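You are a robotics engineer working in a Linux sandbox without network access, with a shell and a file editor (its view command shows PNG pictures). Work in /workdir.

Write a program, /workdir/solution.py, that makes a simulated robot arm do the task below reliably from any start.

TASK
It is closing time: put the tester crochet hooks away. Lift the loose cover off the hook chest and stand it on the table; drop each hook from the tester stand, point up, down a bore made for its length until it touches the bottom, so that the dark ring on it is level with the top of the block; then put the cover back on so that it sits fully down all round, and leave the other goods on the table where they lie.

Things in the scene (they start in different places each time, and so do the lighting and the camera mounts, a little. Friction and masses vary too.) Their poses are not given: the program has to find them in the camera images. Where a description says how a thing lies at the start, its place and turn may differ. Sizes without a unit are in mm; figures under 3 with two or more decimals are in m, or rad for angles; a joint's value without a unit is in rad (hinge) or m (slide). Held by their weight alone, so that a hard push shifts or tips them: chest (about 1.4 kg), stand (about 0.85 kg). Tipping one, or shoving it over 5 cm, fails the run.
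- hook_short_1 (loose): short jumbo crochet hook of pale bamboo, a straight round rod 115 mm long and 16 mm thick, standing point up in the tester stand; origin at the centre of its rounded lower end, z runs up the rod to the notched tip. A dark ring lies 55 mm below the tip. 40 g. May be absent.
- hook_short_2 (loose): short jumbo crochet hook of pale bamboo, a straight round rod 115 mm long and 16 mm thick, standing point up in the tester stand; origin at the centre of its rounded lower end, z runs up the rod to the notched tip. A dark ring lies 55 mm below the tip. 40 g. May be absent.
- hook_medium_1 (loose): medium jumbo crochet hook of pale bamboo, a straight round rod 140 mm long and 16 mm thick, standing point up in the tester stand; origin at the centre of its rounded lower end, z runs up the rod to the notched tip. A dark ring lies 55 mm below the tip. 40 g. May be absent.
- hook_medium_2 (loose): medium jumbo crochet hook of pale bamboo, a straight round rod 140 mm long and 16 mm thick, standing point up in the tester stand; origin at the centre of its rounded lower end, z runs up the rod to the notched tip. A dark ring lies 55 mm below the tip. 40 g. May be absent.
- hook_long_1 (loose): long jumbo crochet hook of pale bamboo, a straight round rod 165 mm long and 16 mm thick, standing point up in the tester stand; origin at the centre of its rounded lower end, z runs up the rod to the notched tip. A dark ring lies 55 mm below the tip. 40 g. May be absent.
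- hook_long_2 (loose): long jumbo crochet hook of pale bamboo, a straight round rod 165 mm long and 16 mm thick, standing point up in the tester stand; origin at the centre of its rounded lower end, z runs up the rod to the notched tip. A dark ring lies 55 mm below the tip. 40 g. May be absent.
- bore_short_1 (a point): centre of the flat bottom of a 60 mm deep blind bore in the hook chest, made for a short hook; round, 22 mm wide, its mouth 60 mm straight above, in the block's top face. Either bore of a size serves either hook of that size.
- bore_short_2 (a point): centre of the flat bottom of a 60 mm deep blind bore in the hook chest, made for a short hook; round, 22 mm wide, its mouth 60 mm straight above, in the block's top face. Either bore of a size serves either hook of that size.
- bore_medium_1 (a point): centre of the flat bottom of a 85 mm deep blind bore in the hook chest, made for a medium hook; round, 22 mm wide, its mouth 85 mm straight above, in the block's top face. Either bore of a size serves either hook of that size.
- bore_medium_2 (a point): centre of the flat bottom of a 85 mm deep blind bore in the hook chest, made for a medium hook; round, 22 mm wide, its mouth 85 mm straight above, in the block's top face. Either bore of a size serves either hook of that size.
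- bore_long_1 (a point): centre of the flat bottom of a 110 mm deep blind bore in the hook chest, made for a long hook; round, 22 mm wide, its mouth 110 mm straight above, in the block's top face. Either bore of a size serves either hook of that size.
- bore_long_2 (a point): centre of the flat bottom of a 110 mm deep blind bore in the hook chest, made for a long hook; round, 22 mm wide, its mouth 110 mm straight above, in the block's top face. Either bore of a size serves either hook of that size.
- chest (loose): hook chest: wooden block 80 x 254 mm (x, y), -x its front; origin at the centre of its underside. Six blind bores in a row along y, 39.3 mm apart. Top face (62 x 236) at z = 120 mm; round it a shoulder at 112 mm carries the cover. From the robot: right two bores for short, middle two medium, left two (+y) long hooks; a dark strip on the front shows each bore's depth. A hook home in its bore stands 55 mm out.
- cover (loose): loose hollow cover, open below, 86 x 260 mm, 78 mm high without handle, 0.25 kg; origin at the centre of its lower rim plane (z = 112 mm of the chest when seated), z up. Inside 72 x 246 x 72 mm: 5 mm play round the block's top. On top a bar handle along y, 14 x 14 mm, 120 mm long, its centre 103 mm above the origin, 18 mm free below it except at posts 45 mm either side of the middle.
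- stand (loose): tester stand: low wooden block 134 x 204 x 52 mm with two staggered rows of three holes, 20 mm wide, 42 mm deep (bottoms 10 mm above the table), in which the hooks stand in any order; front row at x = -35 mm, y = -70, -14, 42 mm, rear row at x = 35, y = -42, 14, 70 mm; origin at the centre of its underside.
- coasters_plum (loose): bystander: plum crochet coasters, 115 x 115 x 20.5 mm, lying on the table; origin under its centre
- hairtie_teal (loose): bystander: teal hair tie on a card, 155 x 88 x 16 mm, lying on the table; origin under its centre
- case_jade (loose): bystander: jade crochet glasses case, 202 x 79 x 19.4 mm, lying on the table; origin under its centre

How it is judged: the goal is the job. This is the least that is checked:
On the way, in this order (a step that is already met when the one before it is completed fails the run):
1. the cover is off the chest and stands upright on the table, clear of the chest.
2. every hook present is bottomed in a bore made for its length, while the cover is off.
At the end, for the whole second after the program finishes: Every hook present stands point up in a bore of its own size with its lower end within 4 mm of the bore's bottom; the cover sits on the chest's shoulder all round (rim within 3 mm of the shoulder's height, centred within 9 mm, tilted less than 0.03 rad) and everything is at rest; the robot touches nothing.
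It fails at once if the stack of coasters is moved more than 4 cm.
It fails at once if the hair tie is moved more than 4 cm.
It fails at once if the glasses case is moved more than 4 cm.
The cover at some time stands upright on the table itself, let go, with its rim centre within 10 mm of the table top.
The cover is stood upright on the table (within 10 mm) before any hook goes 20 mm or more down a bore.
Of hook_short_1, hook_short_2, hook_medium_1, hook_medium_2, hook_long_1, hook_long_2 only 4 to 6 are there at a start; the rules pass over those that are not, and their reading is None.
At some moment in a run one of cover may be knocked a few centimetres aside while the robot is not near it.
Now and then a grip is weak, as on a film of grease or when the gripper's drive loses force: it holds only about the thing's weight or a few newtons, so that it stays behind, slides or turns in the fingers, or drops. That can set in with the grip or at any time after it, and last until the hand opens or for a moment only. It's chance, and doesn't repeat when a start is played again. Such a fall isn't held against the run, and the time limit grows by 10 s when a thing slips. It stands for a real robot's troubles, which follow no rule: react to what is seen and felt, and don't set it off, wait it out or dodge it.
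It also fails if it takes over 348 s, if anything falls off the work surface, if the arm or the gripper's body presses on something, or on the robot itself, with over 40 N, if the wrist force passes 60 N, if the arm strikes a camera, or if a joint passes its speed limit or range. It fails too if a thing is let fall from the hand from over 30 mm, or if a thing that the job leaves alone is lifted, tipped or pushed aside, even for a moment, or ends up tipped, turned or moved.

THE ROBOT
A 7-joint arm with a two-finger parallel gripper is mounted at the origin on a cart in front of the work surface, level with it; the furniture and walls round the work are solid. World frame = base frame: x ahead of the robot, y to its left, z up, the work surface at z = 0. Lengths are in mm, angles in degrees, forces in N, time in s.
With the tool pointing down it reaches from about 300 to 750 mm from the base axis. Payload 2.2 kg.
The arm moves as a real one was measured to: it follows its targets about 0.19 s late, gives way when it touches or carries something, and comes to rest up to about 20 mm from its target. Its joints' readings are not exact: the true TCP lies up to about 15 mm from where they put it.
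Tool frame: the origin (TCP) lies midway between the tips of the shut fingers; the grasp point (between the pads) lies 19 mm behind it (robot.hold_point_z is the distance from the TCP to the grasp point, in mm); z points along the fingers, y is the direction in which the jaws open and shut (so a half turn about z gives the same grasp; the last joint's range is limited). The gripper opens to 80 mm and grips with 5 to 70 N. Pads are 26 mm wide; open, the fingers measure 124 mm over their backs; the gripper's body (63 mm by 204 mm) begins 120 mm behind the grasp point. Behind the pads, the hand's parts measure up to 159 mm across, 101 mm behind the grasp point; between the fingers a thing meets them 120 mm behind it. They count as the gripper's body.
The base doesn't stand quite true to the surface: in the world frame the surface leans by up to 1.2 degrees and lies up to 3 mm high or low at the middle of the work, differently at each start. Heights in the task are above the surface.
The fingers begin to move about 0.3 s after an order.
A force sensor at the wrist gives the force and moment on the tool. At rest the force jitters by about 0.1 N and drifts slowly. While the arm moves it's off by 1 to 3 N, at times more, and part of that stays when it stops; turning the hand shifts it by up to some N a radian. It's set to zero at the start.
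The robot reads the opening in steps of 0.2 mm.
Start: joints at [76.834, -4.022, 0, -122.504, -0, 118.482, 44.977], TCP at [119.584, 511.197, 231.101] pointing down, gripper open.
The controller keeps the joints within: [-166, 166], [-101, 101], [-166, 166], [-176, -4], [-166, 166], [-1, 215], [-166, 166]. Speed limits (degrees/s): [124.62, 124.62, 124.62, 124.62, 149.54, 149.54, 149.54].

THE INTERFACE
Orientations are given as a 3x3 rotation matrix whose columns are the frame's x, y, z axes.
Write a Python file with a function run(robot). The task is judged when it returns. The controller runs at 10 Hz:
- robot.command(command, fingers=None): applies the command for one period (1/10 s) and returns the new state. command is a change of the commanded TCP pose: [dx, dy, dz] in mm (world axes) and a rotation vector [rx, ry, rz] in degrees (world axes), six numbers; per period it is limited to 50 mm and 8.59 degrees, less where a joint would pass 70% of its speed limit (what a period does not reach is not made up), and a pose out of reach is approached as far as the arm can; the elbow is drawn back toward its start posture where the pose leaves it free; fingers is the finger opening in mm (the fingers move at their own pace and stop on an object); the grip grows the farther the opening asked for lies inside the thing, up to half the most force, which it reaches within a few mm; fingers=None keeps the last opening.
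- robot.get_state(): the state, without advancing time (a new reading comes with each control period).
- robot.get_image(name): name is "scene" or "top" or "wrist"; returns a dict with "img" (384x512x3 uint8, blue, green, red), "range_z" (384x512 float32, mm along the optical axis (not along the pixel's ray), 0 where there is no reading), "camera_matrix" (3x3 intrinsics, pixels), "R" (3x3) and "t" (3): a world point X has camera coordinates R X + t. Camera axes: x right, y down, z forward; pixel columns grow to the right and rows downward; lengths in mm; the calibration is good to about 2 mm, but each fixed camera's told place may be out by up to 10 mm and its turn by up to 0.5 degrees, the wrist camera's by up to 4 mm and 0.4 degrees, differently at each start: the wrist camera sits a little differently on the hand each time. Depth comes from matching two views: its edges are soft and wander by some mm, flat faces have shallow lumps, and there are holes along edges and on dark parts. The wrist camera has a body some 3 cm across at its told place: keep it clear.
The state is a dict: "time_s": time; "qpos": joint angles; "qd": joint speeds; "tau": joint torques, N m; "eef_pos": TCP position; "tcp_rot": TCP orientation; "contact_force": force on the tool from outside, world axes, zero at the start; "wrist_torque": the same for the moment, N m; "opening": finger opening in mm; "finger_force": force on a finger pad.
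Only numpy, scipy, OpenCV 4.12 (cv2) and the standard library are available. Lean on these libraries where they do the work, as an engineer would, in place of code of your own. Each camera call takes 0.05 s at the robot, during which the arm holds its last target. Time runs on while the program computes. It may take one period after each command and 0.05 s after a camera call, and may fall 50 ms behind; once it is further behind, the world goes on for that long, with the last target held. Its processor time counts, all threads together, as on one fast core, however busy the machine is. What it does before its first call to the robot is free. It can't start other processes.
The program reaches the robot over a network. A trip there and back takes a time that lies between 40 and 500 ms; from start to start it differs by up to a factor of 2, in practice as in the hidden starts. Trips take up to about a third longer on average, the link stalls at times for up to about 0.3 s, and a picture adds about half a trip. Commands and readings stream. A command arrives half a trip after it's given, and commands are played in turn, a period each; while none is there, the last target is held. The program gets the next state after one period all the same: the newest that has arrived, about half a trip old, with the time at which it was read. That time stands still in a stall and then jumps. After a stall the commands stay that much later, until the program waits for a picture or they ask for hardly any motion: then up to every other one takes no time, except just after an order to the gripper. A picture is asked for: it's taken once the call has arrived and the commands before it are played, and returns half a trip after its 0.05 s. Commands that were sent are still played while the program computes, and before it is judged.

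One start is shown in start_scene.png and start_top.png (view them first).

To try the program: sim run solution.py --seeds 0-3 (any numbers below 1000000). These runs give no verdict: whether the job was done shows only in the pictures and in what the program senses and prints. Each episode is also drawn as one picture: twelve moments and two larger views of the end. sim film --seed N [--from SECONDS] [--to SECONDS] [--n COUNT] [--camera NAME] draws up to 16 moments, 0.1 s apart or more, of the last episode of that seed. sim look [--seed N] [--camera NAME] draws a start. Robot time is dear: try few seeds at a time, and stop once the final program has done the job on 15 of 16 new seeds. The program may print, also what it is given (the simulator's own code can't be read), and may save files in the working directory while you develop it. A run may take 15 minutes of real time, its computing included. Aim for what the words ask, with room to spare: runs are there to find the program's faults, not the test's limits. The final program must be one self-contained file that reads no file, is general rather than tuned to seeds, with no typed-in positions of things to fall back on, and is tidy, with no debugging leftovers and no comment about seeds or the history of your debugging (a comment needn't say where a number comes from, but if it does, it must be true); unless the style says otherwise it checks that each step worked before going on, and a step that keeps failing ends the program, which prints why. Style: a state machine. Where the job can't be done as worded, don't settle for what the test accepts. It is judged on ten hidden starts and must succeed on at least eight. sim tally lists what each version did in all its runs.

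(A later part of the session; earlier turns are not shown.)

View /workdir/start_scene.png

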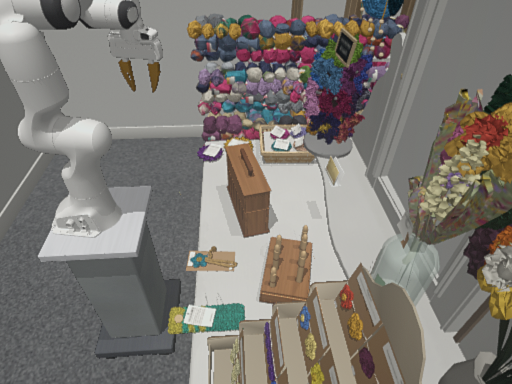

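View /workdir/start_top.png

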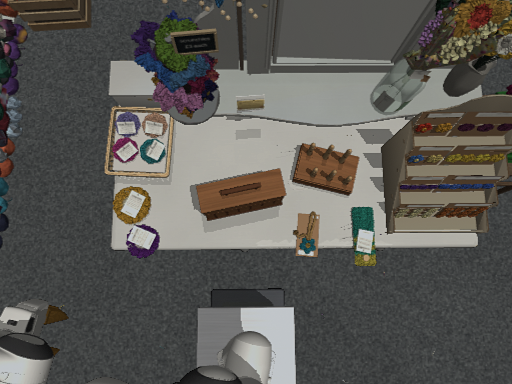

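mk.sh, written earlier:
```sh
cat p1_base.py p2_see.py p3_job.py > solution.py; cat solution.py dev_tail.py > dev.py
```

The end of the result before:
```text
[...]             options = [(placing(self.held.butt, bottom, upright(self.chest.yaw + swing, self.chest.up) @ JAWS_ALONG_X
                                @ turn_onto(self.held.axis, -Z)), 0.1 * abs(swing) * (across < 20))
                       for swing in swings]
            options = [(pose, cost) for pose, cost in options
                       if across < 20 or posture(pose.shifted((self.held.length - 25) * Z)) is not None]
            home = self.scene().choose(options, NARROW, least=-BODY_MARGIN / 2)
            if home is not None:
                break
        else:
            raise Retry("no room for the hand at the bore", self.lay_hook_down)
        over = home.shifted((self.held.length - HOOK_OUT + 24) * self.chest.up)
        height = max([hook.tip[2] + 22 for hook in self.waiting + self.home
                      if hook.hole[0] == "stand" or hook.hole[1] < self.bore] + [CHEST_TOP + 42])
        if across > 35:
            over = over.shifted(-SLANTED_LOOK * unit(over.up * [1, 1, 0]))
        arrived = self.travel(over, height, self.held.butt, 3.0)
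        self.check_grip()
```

```bash
cd /workdir && sh mk.sh; wc -l solution.py; awk 'length>120{print FILENAME": "FNR": "$0}' p1_base.py p2_see.py p25_plan.py p3_job.py; python3 -m pyflakes solution.py 2>&1 | head; cat ed.py; sim tally | tail -30
```

```bash
cd /workdir && sed -n 1,520p solution.py
```

```text
1576 solution.py
p2_see.py: 155:     if len(fit.fun) < 300 or np.abs(shift[3:] - 1).max() > 3.5 or any(part.sum() > 0.2 * len(part) + 10 for part in wrong):
p25_plan.py: 118:             awkward = 0.5 * max(angle - 50, 0) + 0.1 * tilt if to_insert else 0.1 * (tilt + abs(place - hook.length / 2))
p25_plan.py: 166:     """Tool pose that lays the held hook on the table or on the stand so that it can be gripped for inserting; or None."""
p3_job.py: 129:         halfway = Pose(np.r_[(start.p[:2] + above.p[:2]) / 2, above.p[2]], turn(turn_between(start.R, above.R) / 2) @ start.R)
p3_job.py: 268:         return self.set_cover_down(self.chest.shifted(SHOULDER * self.chest.up), CHEST_TOP + HOOK_OUT + 25 - SHOULDER, 1.0)
p3_job.py: 485:         height = max(max(hook.tip[2] for hook in self.home + self.waiting + [self.hook]), CHEST_TOP, self.hook.butt[2]) + 35
def ed(fn,*prs):
    s=open(fn).read()
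    for a,b in prs:
        assert s.count(a)==1,(s.count(a),a)
        s=s.replace(a,b)
    open(fn,'w').write(s)
version 1, cap0.py: 8 runs, on seeds 0-7; peak wrist force 0 N, highest fall 0 mm, largest shift of a thing to be left alone 0 mm
version 2, cap1.py: 2 runs, on seeds 0-1; peak wrist force 2 N, highest fall 0 mm, largest shift of a thing to be left alone 0 mm
version 3, cap2.py: 1 runs, on seeds 2; peak wrist force 1 N, highest fall 0 mm, largest shift of a thing to be left alone 0 mm
version 4, dev.py: 1 runs, on seeds 0; peak wrist force 7 N, highest fall 0 mm, largest shift of a thing to be left alone 0 mm
version 5, exp.py: 2 runs, on seeds 2-3; peak wrist force 6 N, highest fall 136 mm, largest shift of a thing to be left alone 10 mm
version 6, dev.py: 4 runs, on seeds 10-13; peak wrist force 10 N, highest fall 0 mm, largest shift of a thing to be left alone 0 mm
version 7, exp.py: 4 runs, on seeds 20-23; peak wrist force 8 N, highest fall 148 mm, largest shift of a thing to be left alone 0 mm
version 8, dev.py: 8 runs, on seeds 30-37; peak wrist force 26 N, highest fall 0 mm, largest shift of a thing to be left alone 0 mm
version 9, x1.py: 1 runs, on seeds 36; peak wrist force 9 N, highest fall 6 mm, largest shift of a thing to be left alone 0 mm
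version 10, x2.py: 4 runs, on seeds 40-43; peak wrist force 6 N, highest fall 479 mm, largest shift of a thing to be left alone 0 mm
version 11, exp.py: 4 runs, on seeds 20-23; peak wrist force 46 N, highest fall 164 mm, largest shift of a thing to be left alone 0 mm
version 12, exp.py: 4 runs, on seeds 21,23-25; peak wrist force 7 N, highest fall 279 mm, largest shift of a thing to be left alone 16 mm
The program as it stands hasn't run.
```

```text
"""Put the tester crochet hooks away in the hook chest.

A state machine (Job) takes the cover off, moves the hooks one by one and puts the cover back.
The overhead camera gives the rough layout and the obstacles.  Whatever has to be exact is measured
with the wrist camera from close to the pose in which it is used, so that the arm's errors cancel.
Units: mm, degrees, N, s.
"""
from collections import Counter, deque
from dataclasses import dataclass, replace
from itertools import product

import cv2
import numpy as np
from scipy import ndimage
from scipy.optimize import least_squares
from scipy.spatial.transform import Rotation
from scipy.special import expit

X, Y, Z = np.eye(3)
ORIGIN = np.zeros(3)

# The things, each in its own frame.
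ROD_RADIUS = 8.0
HOOK_LENGTHS = (115.0, 140.0, 165.0)
HOOK_OUT = 55.0                      # tip above the block when home, and tip to ring
CHEST_TOP, SHOULDER = 120.0, 112.0
BORE_PITCH, BORE_RADIUS = 39.3, 11.0
BORE_MOUTHS = np.array([[0.0, (i - 2.5) * BORE_PITCH, CHEST_TOP] for i in range(6)])
BORE_LENGTHS = np.repeat(HOOK_LENGTHS, 2)
STAND_TOP, STAND_FLOOR = 52.0, 10.0
STAND_MOUTHS = np.array([[x, y, STAND_TOP] for x, y in
                         ((-35, -70), (-35, -14), (-35, 42), (35, -42), (35, 14), (35, 70))])
COVER_TOP, BAR_CENTRE = 78.0, 103.0
CHEST_HALF, STAND_HALF, COVER_HALF = (40.0, 127.0), (67.0, 102.0), (43.0, 130.0)
STAND_TOP_HALF = (60.0, 95.0)        # its top is stepped in
KNOCK = 60.0                         # how far the parked cover should be free to be knocked
COVER_WEIGHT, HOOK_WEIGHT = 2.45, 0.4

# The hand.
JAWS_ALONG_X = np.array([[0.0, 1, 0], [1, 0, 0], [0, 0, -1]])   # tool axes in an upright frame
FINGERTIP_CORNER = 12.0              # tool x of the fingertip corners nearest the camera
HOOK_GRIP_DEPTH = 40.0               # TCP below a hook's tip
SLANTED_LOOK = 60.0                  # how far a slanted hand stands back to get the chest into view
COVER_GRIP = np.array([0.0, 4.0, BAR_CENTRE - 16.0])            # TCP in the cover's frame
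WIDE, AJAR, NARROW, SHUT = 80.0, 34.0, 27.0, 0.0      # finger openings


class Retry(Exception):
    """A step did not work; the job goes on from the given state."""

    def __init__(self, why, state=None):
        super().__init__(why)
        self.state = state


class Abort(Exception):
    """The job cannot be finished."""


# ---------------------------------------------------------------- geometry

def unit(v):
    return v / np.linalg.norm(v)


def turn(vector):
    """Rotation matrix of a rotation vector."""
    return Rotation.from_rotvec(vector, degrees=True).as_matrix()


def turn_between(start, end):
    """Rotation vector, in world axes, from one orientation to another."""
    return Rotation.from_matrix(end @ start.T).as_rotvec(degrees=True)


def angle_between(a, b):
    return np.degrees(np.arctan2(np.linalg.norm(np.cross(a, b)), a @ b))


def turn_onto(a, b):
    """The least rotation that takes the direction a to the direction b."""
    return Rotation.align_vectors([b], [a])[0].as_matrix()


def upright(yaw, up=Z):
    """Orientation with its z axis along `up` and the given heading."""
    y = unit(np.cross(up, turn(yaw * Z)[:, 0]))
    return np.column_stack([np.cross(y, up), y, up])


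@dataclass(frozen=True)
class Pose:
    p: np.ndarray
    R: np.ndarray

    def world(self, points):
        return np.asarray(points, float) @ self.R.T + self.p

    def local(self, points):
        return (points - self.p) @ self.R

    def __matmul__(self, other):
        return Pose(self.world(other.p), self.R @ other.R)

    def inverse(self):
        return Pose(self.local(ORIGIN), self.R.T)

    def shifted(self, offset):
        return Pose(self.p + offset, self.R)

    def error_from(self, other):
        """The six numbers that take `other` to this pose."""
        return np.r_[self.p - other.p, turn_between(other.R, self.R)]

    @property
    def up(self):
        return self.R[:, 2]

    @property
    def yaw(self):
        return np.degrees(np.arctan2(self.R[1, 0], self.R[0, 0]))


def placing(point, at, R):
    """The pose of orientation R that puts its own `point` at the world position `at`."""
    return Pose(at - R @ point, R)


def rectangle(half_x, half_y):
    """Signed distance function of a centred rectangle, negative inside."""
    return lambda q: np.maximum(np.abs(q[..., 0]) - half_x, np.abs(q[..., 1]) - half_y)


def box_distance(q, half, top):
    """Distance from a box that stands centred on the origin, negative inside."""
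    beyond = np.abs(q - top / 2 * Z) - [*half, top / 2]
    return np.linalg.norm(np.maximum(beyond, 0), axis=-1) + np.minimum(beyond.max(axis=-1), 0)


@dataclass(frozen=True)
class Hook:
    tip: np.ndarray
    axis: np.ndarray                 # from the lower end (the butt) to the tip
    length: float
    hole: tuple = None               # ("stand" or "chest", index) if it stands in one

    def point(self, from_tip):
        return self.tip - np.multiply.outer(from_tip, self.axis)

    @property
    def butt(self):
        return self.point(self.length)

    @property
    def middle(self):
        return self.point(self.length / 2)

    @property
    def points(self):
        return self.point(np.linspace(ROD_RADIUS, self.length - ROD_RADIUS, 10))

    def carried(self, pose):
        return Hook(pose.world(self.tip), pose.R @ self.axis, self.length)

    def distance(self, points):
        along = np.clip((self.tip - points) @ self.axis, ROD_RADIUS, self.length - ROD_RADIUS)
        return np.linalg.norm(points - self.point(along), axis=-1) - ROD_RADIUS


def grid(xs, ys, zs):
    return np.stack(np.meshgrid(xs, ys, zs, indexing="ij"), -1).reshape(-1, 3).astype(float)


# ---------------------------------------------------------------- the arm

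# Modified Denavit-Hartenberg rows (a, d, alpha).
LINKS = ((0, 333, 0), (0, 0, -90), (0, 316, 90), (82.5, 0, 90), (-82.5, 384, -90), (0, 0, 90), (88, 0, 90))
FLANGE, TCP = 107.0, 312.3           # along the last joint's axis
HAND_TURN = turn(-44.977 * Z)
EASY_LOW = np.array([-100, -60, -30, -162, -110, 55, -160.0])       # postures well inside the joint ranges,
EASY_HIGH = np.array([100, 85, 30, -40, 110, 172, 160.0])           # clear of singularities and of the arm itself
JOINT_SPEED = 0.45 * np.array([124.62] * 4 + [149.54] * 3)
WRIST_REACH = 690.0                  # shoulder to wrist, with the elbow still well bent

# A model of the arm's own controller: its stiffness (SI units), joint friction (N m) and sag (N).
JOINT_STIFFNESS = np.diag([40.0, 30, 50, 25, 35, 25, 10])
FLANGE_STIFFNESS = np.diag([400.0, 400, 400, 15, 15, 15])
JOINT_FRICTION = np.array([0.3, 0.9, 0.15, 0.6, 0.7, 0.65, 0.27])
SAG = 3.0
TRIM_LIMIT = np.r_[[20.0] * 3, [4.0] * 3]


def joint_frames(q):
    frames, T = [], np.eye(4)
    for (a, d, alpha), angle in zip(LINKS, np.radians(q)):
        ca, sa = np.cos(np.radians(alpha)), np.sin(np.radians(alpha))
        c, s = np.cos(angle), np.sin(angle)
        T = T @ np.array([[c, -s, 0, a], [s * ca, c * ca, -sa, -d * sa], [s * sa, c * sa, ca, d * ca], [0, 0, 0, 1]])
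        frames.append(T)
    return np.array(frames)


def jacobian(frames, along=TCP):
    """Jacobian (m and rad, per rad) of a point on the last joint's axis."""
    axes, origins = frames[:, :3, 2], frames[:, :3, 3]
    return np.vstack([np.cross(axes, origins[-1] + along * axes[-1] - origins).T / 1000, axes.T])


TO_SI = np.r_[[1e-3] * 3, [np.pi / 180] * 3]


def tool_pose(frames):
    R = frames[-1, :3, :3]
    return Pose(frames[-1, :3, 3] + TCP * R[:, 2], R @ HAND_TURN)


def solve_joints(pose, q, rounds=2):
    """Joint angles near q that put the TCP at the pose, the elbow drawn upright."""
    for _ in range(rounds):
        frames = joint_frames(q)
        J, error = jacobian(frames), pose.error_from(tool_pose(frames)) * TO_SI
        pull = np.radians([0, 0, -0.4 * q[2], 0, 0, 0, 0])
        change = np.degrees(pull + J.T @ np.linalg.solve(J @ J.T + 1e-4 * np.eye(6), error - J @ pull))
        q = q + change / max(1.0, np.abs(change).max() / 25)
    return q


def posture(pose):
    """Comfortable joint angles for the pose, or None if there are none."""
    hub = pose.p - TCP * pose.R[:, 2]
    q = np.array([np.degrees(np.arctan2(hub[1], hub[0])), 10, 0, -115, 0, 125, 0])
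    seed = tool_pose(joint_frames(q)).R
    twist = (turn_onto(seed[:, 2], pose.R[:, 2]) @ seed).T @ pose.R[:, 0]
    q[6] = np.degrees(np.arctan2(twist[1], twist[0]))
    q = solve_joints(pose, q, 12)
    q[6] = (q[6] + 180) % 360 - 180
    exact = np.linalg.norm(pose.error_from(tool_pose(joint_frames(q)))) < 2
    return q if exact and np.all((q > EASY_LOW) & (q < EASY_HIGH)) and np.hypot(*hub[:2]) > 260 else None


def wrist_distance(pose):
    hub = pose.p - TCP * pose.R[:, 2] - 333 * Z
    along = hub @ pose.R[:, 2]
    return np.hypot(along, np.sqrt(hub @ hub - along ** 2) - 88)


def reachable(pose, point=ORIGIN):
    """The pose, tilted outward about a point of the tool as far as the arm's reach demands."""
    at = pose.world(point)
    axis = unit(np.cross(at, Z))
    for tilt in range(0, 30, 2):
        tilted = placing(point, at, turn(tilt * axis) @ pose.R)
        if wrist_distance(tilted) <= WRIST_REACH:
            break
    return tilted


class Arm:
    """Makes the TCP follow a reference pose in spite of the joints' friction and the arm's sag."""

    def __init__(self, robot):
        self.robot = robot
        self.state = robot.get_state()
        self.reference = self.commanded = self.pose
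        self.trim = np.zeros(6)
        self.load = 0.0
        self.fingers = WIDE
        self.holding = False
        self.fresh = True
        self.speed = 0.0
        self.forces = deque([self.state["contact_force"]], maxlen=10)

    @property
    def pose(self):
        return Pose(self.state["eef_pos"], self.state["tcp_rot"])

    @property
    def opening(self):
        return self.state["opening"]

    @property
    def force(self):
        return np.mean(list(self.forces)[-3:], axis=0)

    @property
    def empty(self):
        """The fingers have closed on nothing."""
        return self.holding and self.opening < 7

    @property
    def weak(self):
        """The fingers should be squeezing but hardly do."""
        return self.holding and self.state["finger_force"] < 15

    def step(self):
        """One period: command the reference plus the deflection that friction and weight will take away."""
        frames = joint_frames(self.state["qpos"])
        J, J_flange = jacobian(frames), jacobian(frames, FLANGE)
        lacking = np.degrees(np.linalg.pinv(J) @ (self.reference.error_from(self.pose) * TO_SI))
        torque = JOINT_FRICTION * np.clip(lacking / 0.2, -1, 1) + J[2] * (SAG + self.load)
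        stiffness = JOINT_STIFFNESS + J_flange.T @ FLANGE_STIFFNESS @ J_flange
        offset = J @ np.linalg.solve(stiffness, torque) / TO_SI + self.trim
        target = Pose(self.reference.p + offset[:3], turn(offset[3:]) @ self.reference.R)
        change = target.error_from(self.commanded)
        change /= max(1.0, np.linalg.norm(change[:3]) / 45, np.linalg.norm(change[3:]) / 8)
        self.commanded = Pose(self.commanded.p + change[:3], turn(change[3:]) @ self.commanded.R)
        before, self.state = self.state, self.robot.command(change, self.fingers)
        elapsed = self.state["time_s"] - before["time_s"]
        self.fresh = elapsed > 0.02
        if self.fresh:
            self.speed = np.linalg.norm(self.state["eef_pos"] - before["eef_pos"]) / elapsed
            self.forces.append(self.state["contact_force"])

    def path(self, poses, speed, point):
        """One reference pose a period through the given poses, with rounded corners."""
        knots, times, q = [self.reference], [0.0], self.state["qpos"]
        for goal in poses:
            start = knots[-1]
            a, b, rotation = start.world(point), goal.world(point), turn_between(start.R, goal.R)
            distance, angle = np.linalg.norm(b - a), np.linalg.norm(rotation)
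            count = int(max(distance / 50, angle / 15)) + 1
            for share in np.arange(1, count + 1) / count:
                knots.append(placing(point, a + share * (b - a), turn(share * rotation) @ start.R))
                previous, q = q, solve_joints(knots[-1], q)
                times.append(times[-1] + max(distance / count / speed, angle / count / 55,
                                             np.max(np.abs(q - previous) / JOINT_SPEED), 1e-3))
        quats = Rotation.from_matrix([k.R for k in knots]).as_quat()
        for i in range(1, len(quats)):
            quats[i] *= np.sign(quats[i] @ quats[i - 1])
        table = np.c_[[k.world(point) for k in knots], quats]
        window = 5 if speed > 100 else 3
        clock = np.arange(1, np.ceil(times[-1] * 10) + window) / 10
        rows = np.array([np.mean([np.interp(clock - lag / 10, times, column) for lag in range(window)], axis=0)
                         for column in table.T]).T
        return [placing(point, row[:3], R) for row, R in zip(rows, Rotation.from_quat(rows[:, 3:]).as_matrix())]

    def move(self, *poses, speed=250.0, point=ORIGIN, firm=False):
        """Go through the poses.  Stops short and returns False on a bump, if what is held is lost,
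        or, with `firm`, as soon as the grip weakens."""
        rest = self.force
        for self.reference in self.path(poses, speed, point):
            self.step()
            force = self.state["contact_force"]
            bump = np.linalg.norm(force - self.forces[0]) > 9 or np.linalg.norm(force - rest) > 20
            if bump or self.empty or (firm and self.weak):
                self.relax()
                if bump:
                    self.reference = self.reference.shifted(10 * unit(force - rest))
                    self.wait(5)
                self.forget_forces()
                return False
        return True

    def settle(self, tolerance=3.0, point=ORIGIN, periods=25):
        """Wait until the point of the tool is at rest on its reference, trimming what the model leaves."""
        rest = self.force
        for count in range(periods):
            self.step()
            error = self.reference.error_from(self.pose)
            miss = np.linalg.norm(self.reference.world(point) - self.pose.world(point))
            if self.empty:
                return
            if count < 2 or not self.fresh or self.speed > max(5.0, 2 * tolerance):
                continue
            if miss < tolerance and np.linalg.norm(error[3:]) < 0.5 * tolerance:
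                return
            if count > 4 and np.linalg.norm(self.force - rest) < 3:
                self.trim = np.clip(self.trim + 0.2 * error, -TRIM_LIMIT, TRIM_LIMIT)

    def press(self, goal, speed, force, point=ORIGIN, linger=6):
        """Go straight to the goal until something pushes back with the force; True if it did."""
        rest = self.force
        direction = unit(goal.world(point) - self.reference.world(point))
        for self.reference in self.path([goal], speed, point) + [goal] * linger:
            self.step()
            if (rest - self.state["contact_force"]) @ direction > force:
                self.relax()
                self.wait(3)
                self.forget_forces()
                return True
            if self.empty:
                break
        return False

    def relax(self):
        """Stop pushing: take the measured pose as the reference."""
        self.reference = self.pose

    def forget_forces(self):
        self.forces.extend([self.state["contact_force"]] * self.forces.maxlen)

    def wait(self, periods):
        for _ in range(periods):
            self.step()

    def grip(self, load):
        """Shut the fingers; True if they squeeze something as thick as a hook or the handle."""
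        self.fingers, start = SHUT, self.opening
        for _ in range(30):
            before = self.opening
            self.step()
            if self.fresh and self.opening < start - 2 and abs(before - self.opening) < 0.3:
                break
        self.holding, self.load = True, load
        return 8 < self.opening < 19 and not self.weak

    def release(self, opening):
        self.fingers, self.load, self.holding = opening, 0.0, False
        for _ in range(30):
            self.step()
            if self.opening > opening - 4:
                break
        self.forget_forces()


# ---------------------------------------------------------------- seeing

def fit_plane(points, plane, bands):
    """Refine z = a x + b y + c on the points within ever narrower bands of it."""
    rows = np.c_[points[:, :2], np.ones(len(points))]
    for band in bands:
        near = np.abs(rows @ plane - points[:, 2]) < band
        if near.sum() < 100:
            break
        plane = np.linalg.lstsq(rows[near], points[near, 2], rcond=None)[0]
    return plane


class View:
    """One picture as world points, with the table's plane as it appears in it."""

    def __init__(self, shot, camera, table, scale=1.0, tool=None):
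        self.image, self.K, self.camera, self.tool = shot["img"], shot["camera_matrix"], camera, tool
        depth = shot["range_z"] * np.float32(scale)
        rows, columns = np.indices(depth.shape, np.float32)
        rays = np.dstack([(columns - self.K[0, 2]) / self.K[0, 0], (rows - self.K[1, 2]) / self.K[1, 1],
                          np.ones_like(depth)])
        self.points = camera.world(rays * depth[..., None])
        self.depth, self.valid = depth, depth > 0
        # Pixels on a jump in depth hang in mid air.
        box = np.ones((3, 3), np.uint8)
        jump = cv2.dilate(depth, box) - cv2.erode(np.where(self.valid, depth, np.float32(1e5)), box)
        self.solid = self.valid & (jump < 0.035 * depth)
        sample = self.points[::4, ::4][self.solid[::4, ::4]]
        self.table = fit_plane(sample[sample[:, 0] > 300], table, (20, 10, 5, 3))
        self.up = unit(np.r_[-self.table[:2], 1])

    def height(self, points):
        return points[..., 2] - points[..., :2] @ self.table[:2] - self.table[2]

    def on_table(self, xy, yaw, height=0.0):
        return Pose(np.r_[xy[:2], xy[:2] @ self.table[:2] + self.table[2]] + height * self.up, upright(yaw, self.up))

    def pixel(self, points):
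        q = self.camera.local(points) @ self.K.T
        return q[..., :2] / q[..., 2:]

    def redness(self):
        """Near 0 on white and grey, high on wood, bamboo and the fingers, in light as in shade."""
        blue, _, red = cv2.split(self.image.astype(np.float32))
        return (red - blue) / (red + blue + 1)

    def bamboo(self):
        """Pixels of the hooks' colour, which is yellower than the wood."""
        _, green, red = cv2.split(cv2.blur(self.image.astype(np.float32), (3, 3)))
        mask = np.uint8((green > 0.72 * red) & (self.redness() > 0.12))
        return cv2.morphologyEx(cv2.medianBlur(mask, 3), cv2.MORPH_OPEN, np.ones((5, 5), np.uint8)) > 0


class WristCamera:
    """The wrist camera, its mount corrected by where it sees the open fingertips."""

    def __init__(self, arm):
        self.arm, self.scale, self.table = arm, 1.0, np.zeros(3)
        shot = arm.robot.get_image("wrist")
        self.told_mount = arm.pose.inverse() @ told_pose(shot)
        view = View(shot, self.told_mount, self.table)
        redness = view.redness()
        corners = []
        for side in (-1, 1):
            u, v = view.pixel(np.array([FINGERTIP_CORNER, side * arm.opening / 2, 0]))
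            rows, columns = np.mgrid[v - 14:v + 14:0.25, u - 14:u + 14:0.25]
            finger = ndimage.map_coordinates(redness, [rows, columns], order=1) > 0.3
            best = np.argmin(np.where(finger, rows + 0.6 * side * columns, np.inf))
            ray = self.told_mount.R @ np.linalg.solve(view.K, [columns.flat[best], rows.flat[best], 1])
            corners.append(ray / ray[2])
        distance = (arm.opening + 1.0) / (corners[1][1] - corners[0][1])
        place = FINGERTIP_CORNER * X - distance * np.mean(corners, axis=0)
        plausible = np.linalg.norm(place - self.told_mount.p) < 8
        self.mount = Pose(place, self.told_mount.R) if plausible else self.told_mount

    def look(self):
        shot = self.arm.robot.get_image("wrist")
        tool = told_pose(shot) @ self.told_mount.inverse()
        view = View(shot, tool @ self.mount, self.table, self.scale, tool)
        self.table = view.table
        view.in_hand = tool.local(view.points)
        x, y, z = np.moveaxis(view.in_hand, -1, 0)
        view.fingers = view.valid & (z < 3) & (np.abs(x) < 16 - 0.1 * z) & (np.abs(y) > self.arm.opening / 2 - 2.5)
        view.fingers &= np.abs(y) < self.arm.opening / 2 + 6 - 0.55 * z
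        return view


def told_pose(shot):
    return Pose(shot["t"], shot["R"]).inverse()


def bore_outline(q):
    nearest = (np.clip(np.round(q[..., 1] / BORE_PITCH + 2.5), 0, 5) - 2.5) * BORE_PITCH
    return BORE_RADIUS - np.hypot(q[..., 0], q[..., 1] - nearest)


# Outlines of level faces: (height, signed distance function); the first is the main face.
COVER_OUTLINES = ((COVER_TOP, rectangle(*COVER_HALF)), (BAR_CENTRE + 7, rectangle(7, 60)))
CHEST_OUTLINES = ((CHEST_TOP, rectangle(31, 118)), (CHEST_TOP, bore_outline), (SHOULDER, rectangle(*CHEST_HALF)))
STAND_OUTLINES = ((STAND_TOP, rectangle(*STAND_TOP_HALF)),)
WIDE_SEARCH = (9.0, 4.0, 1.5, 0.7)   # blurs for a rough first guess


def fit_outlines(view, pose, outlines, may_tilt=False, blurs=(4.0, 1.5, 0.7)):
```

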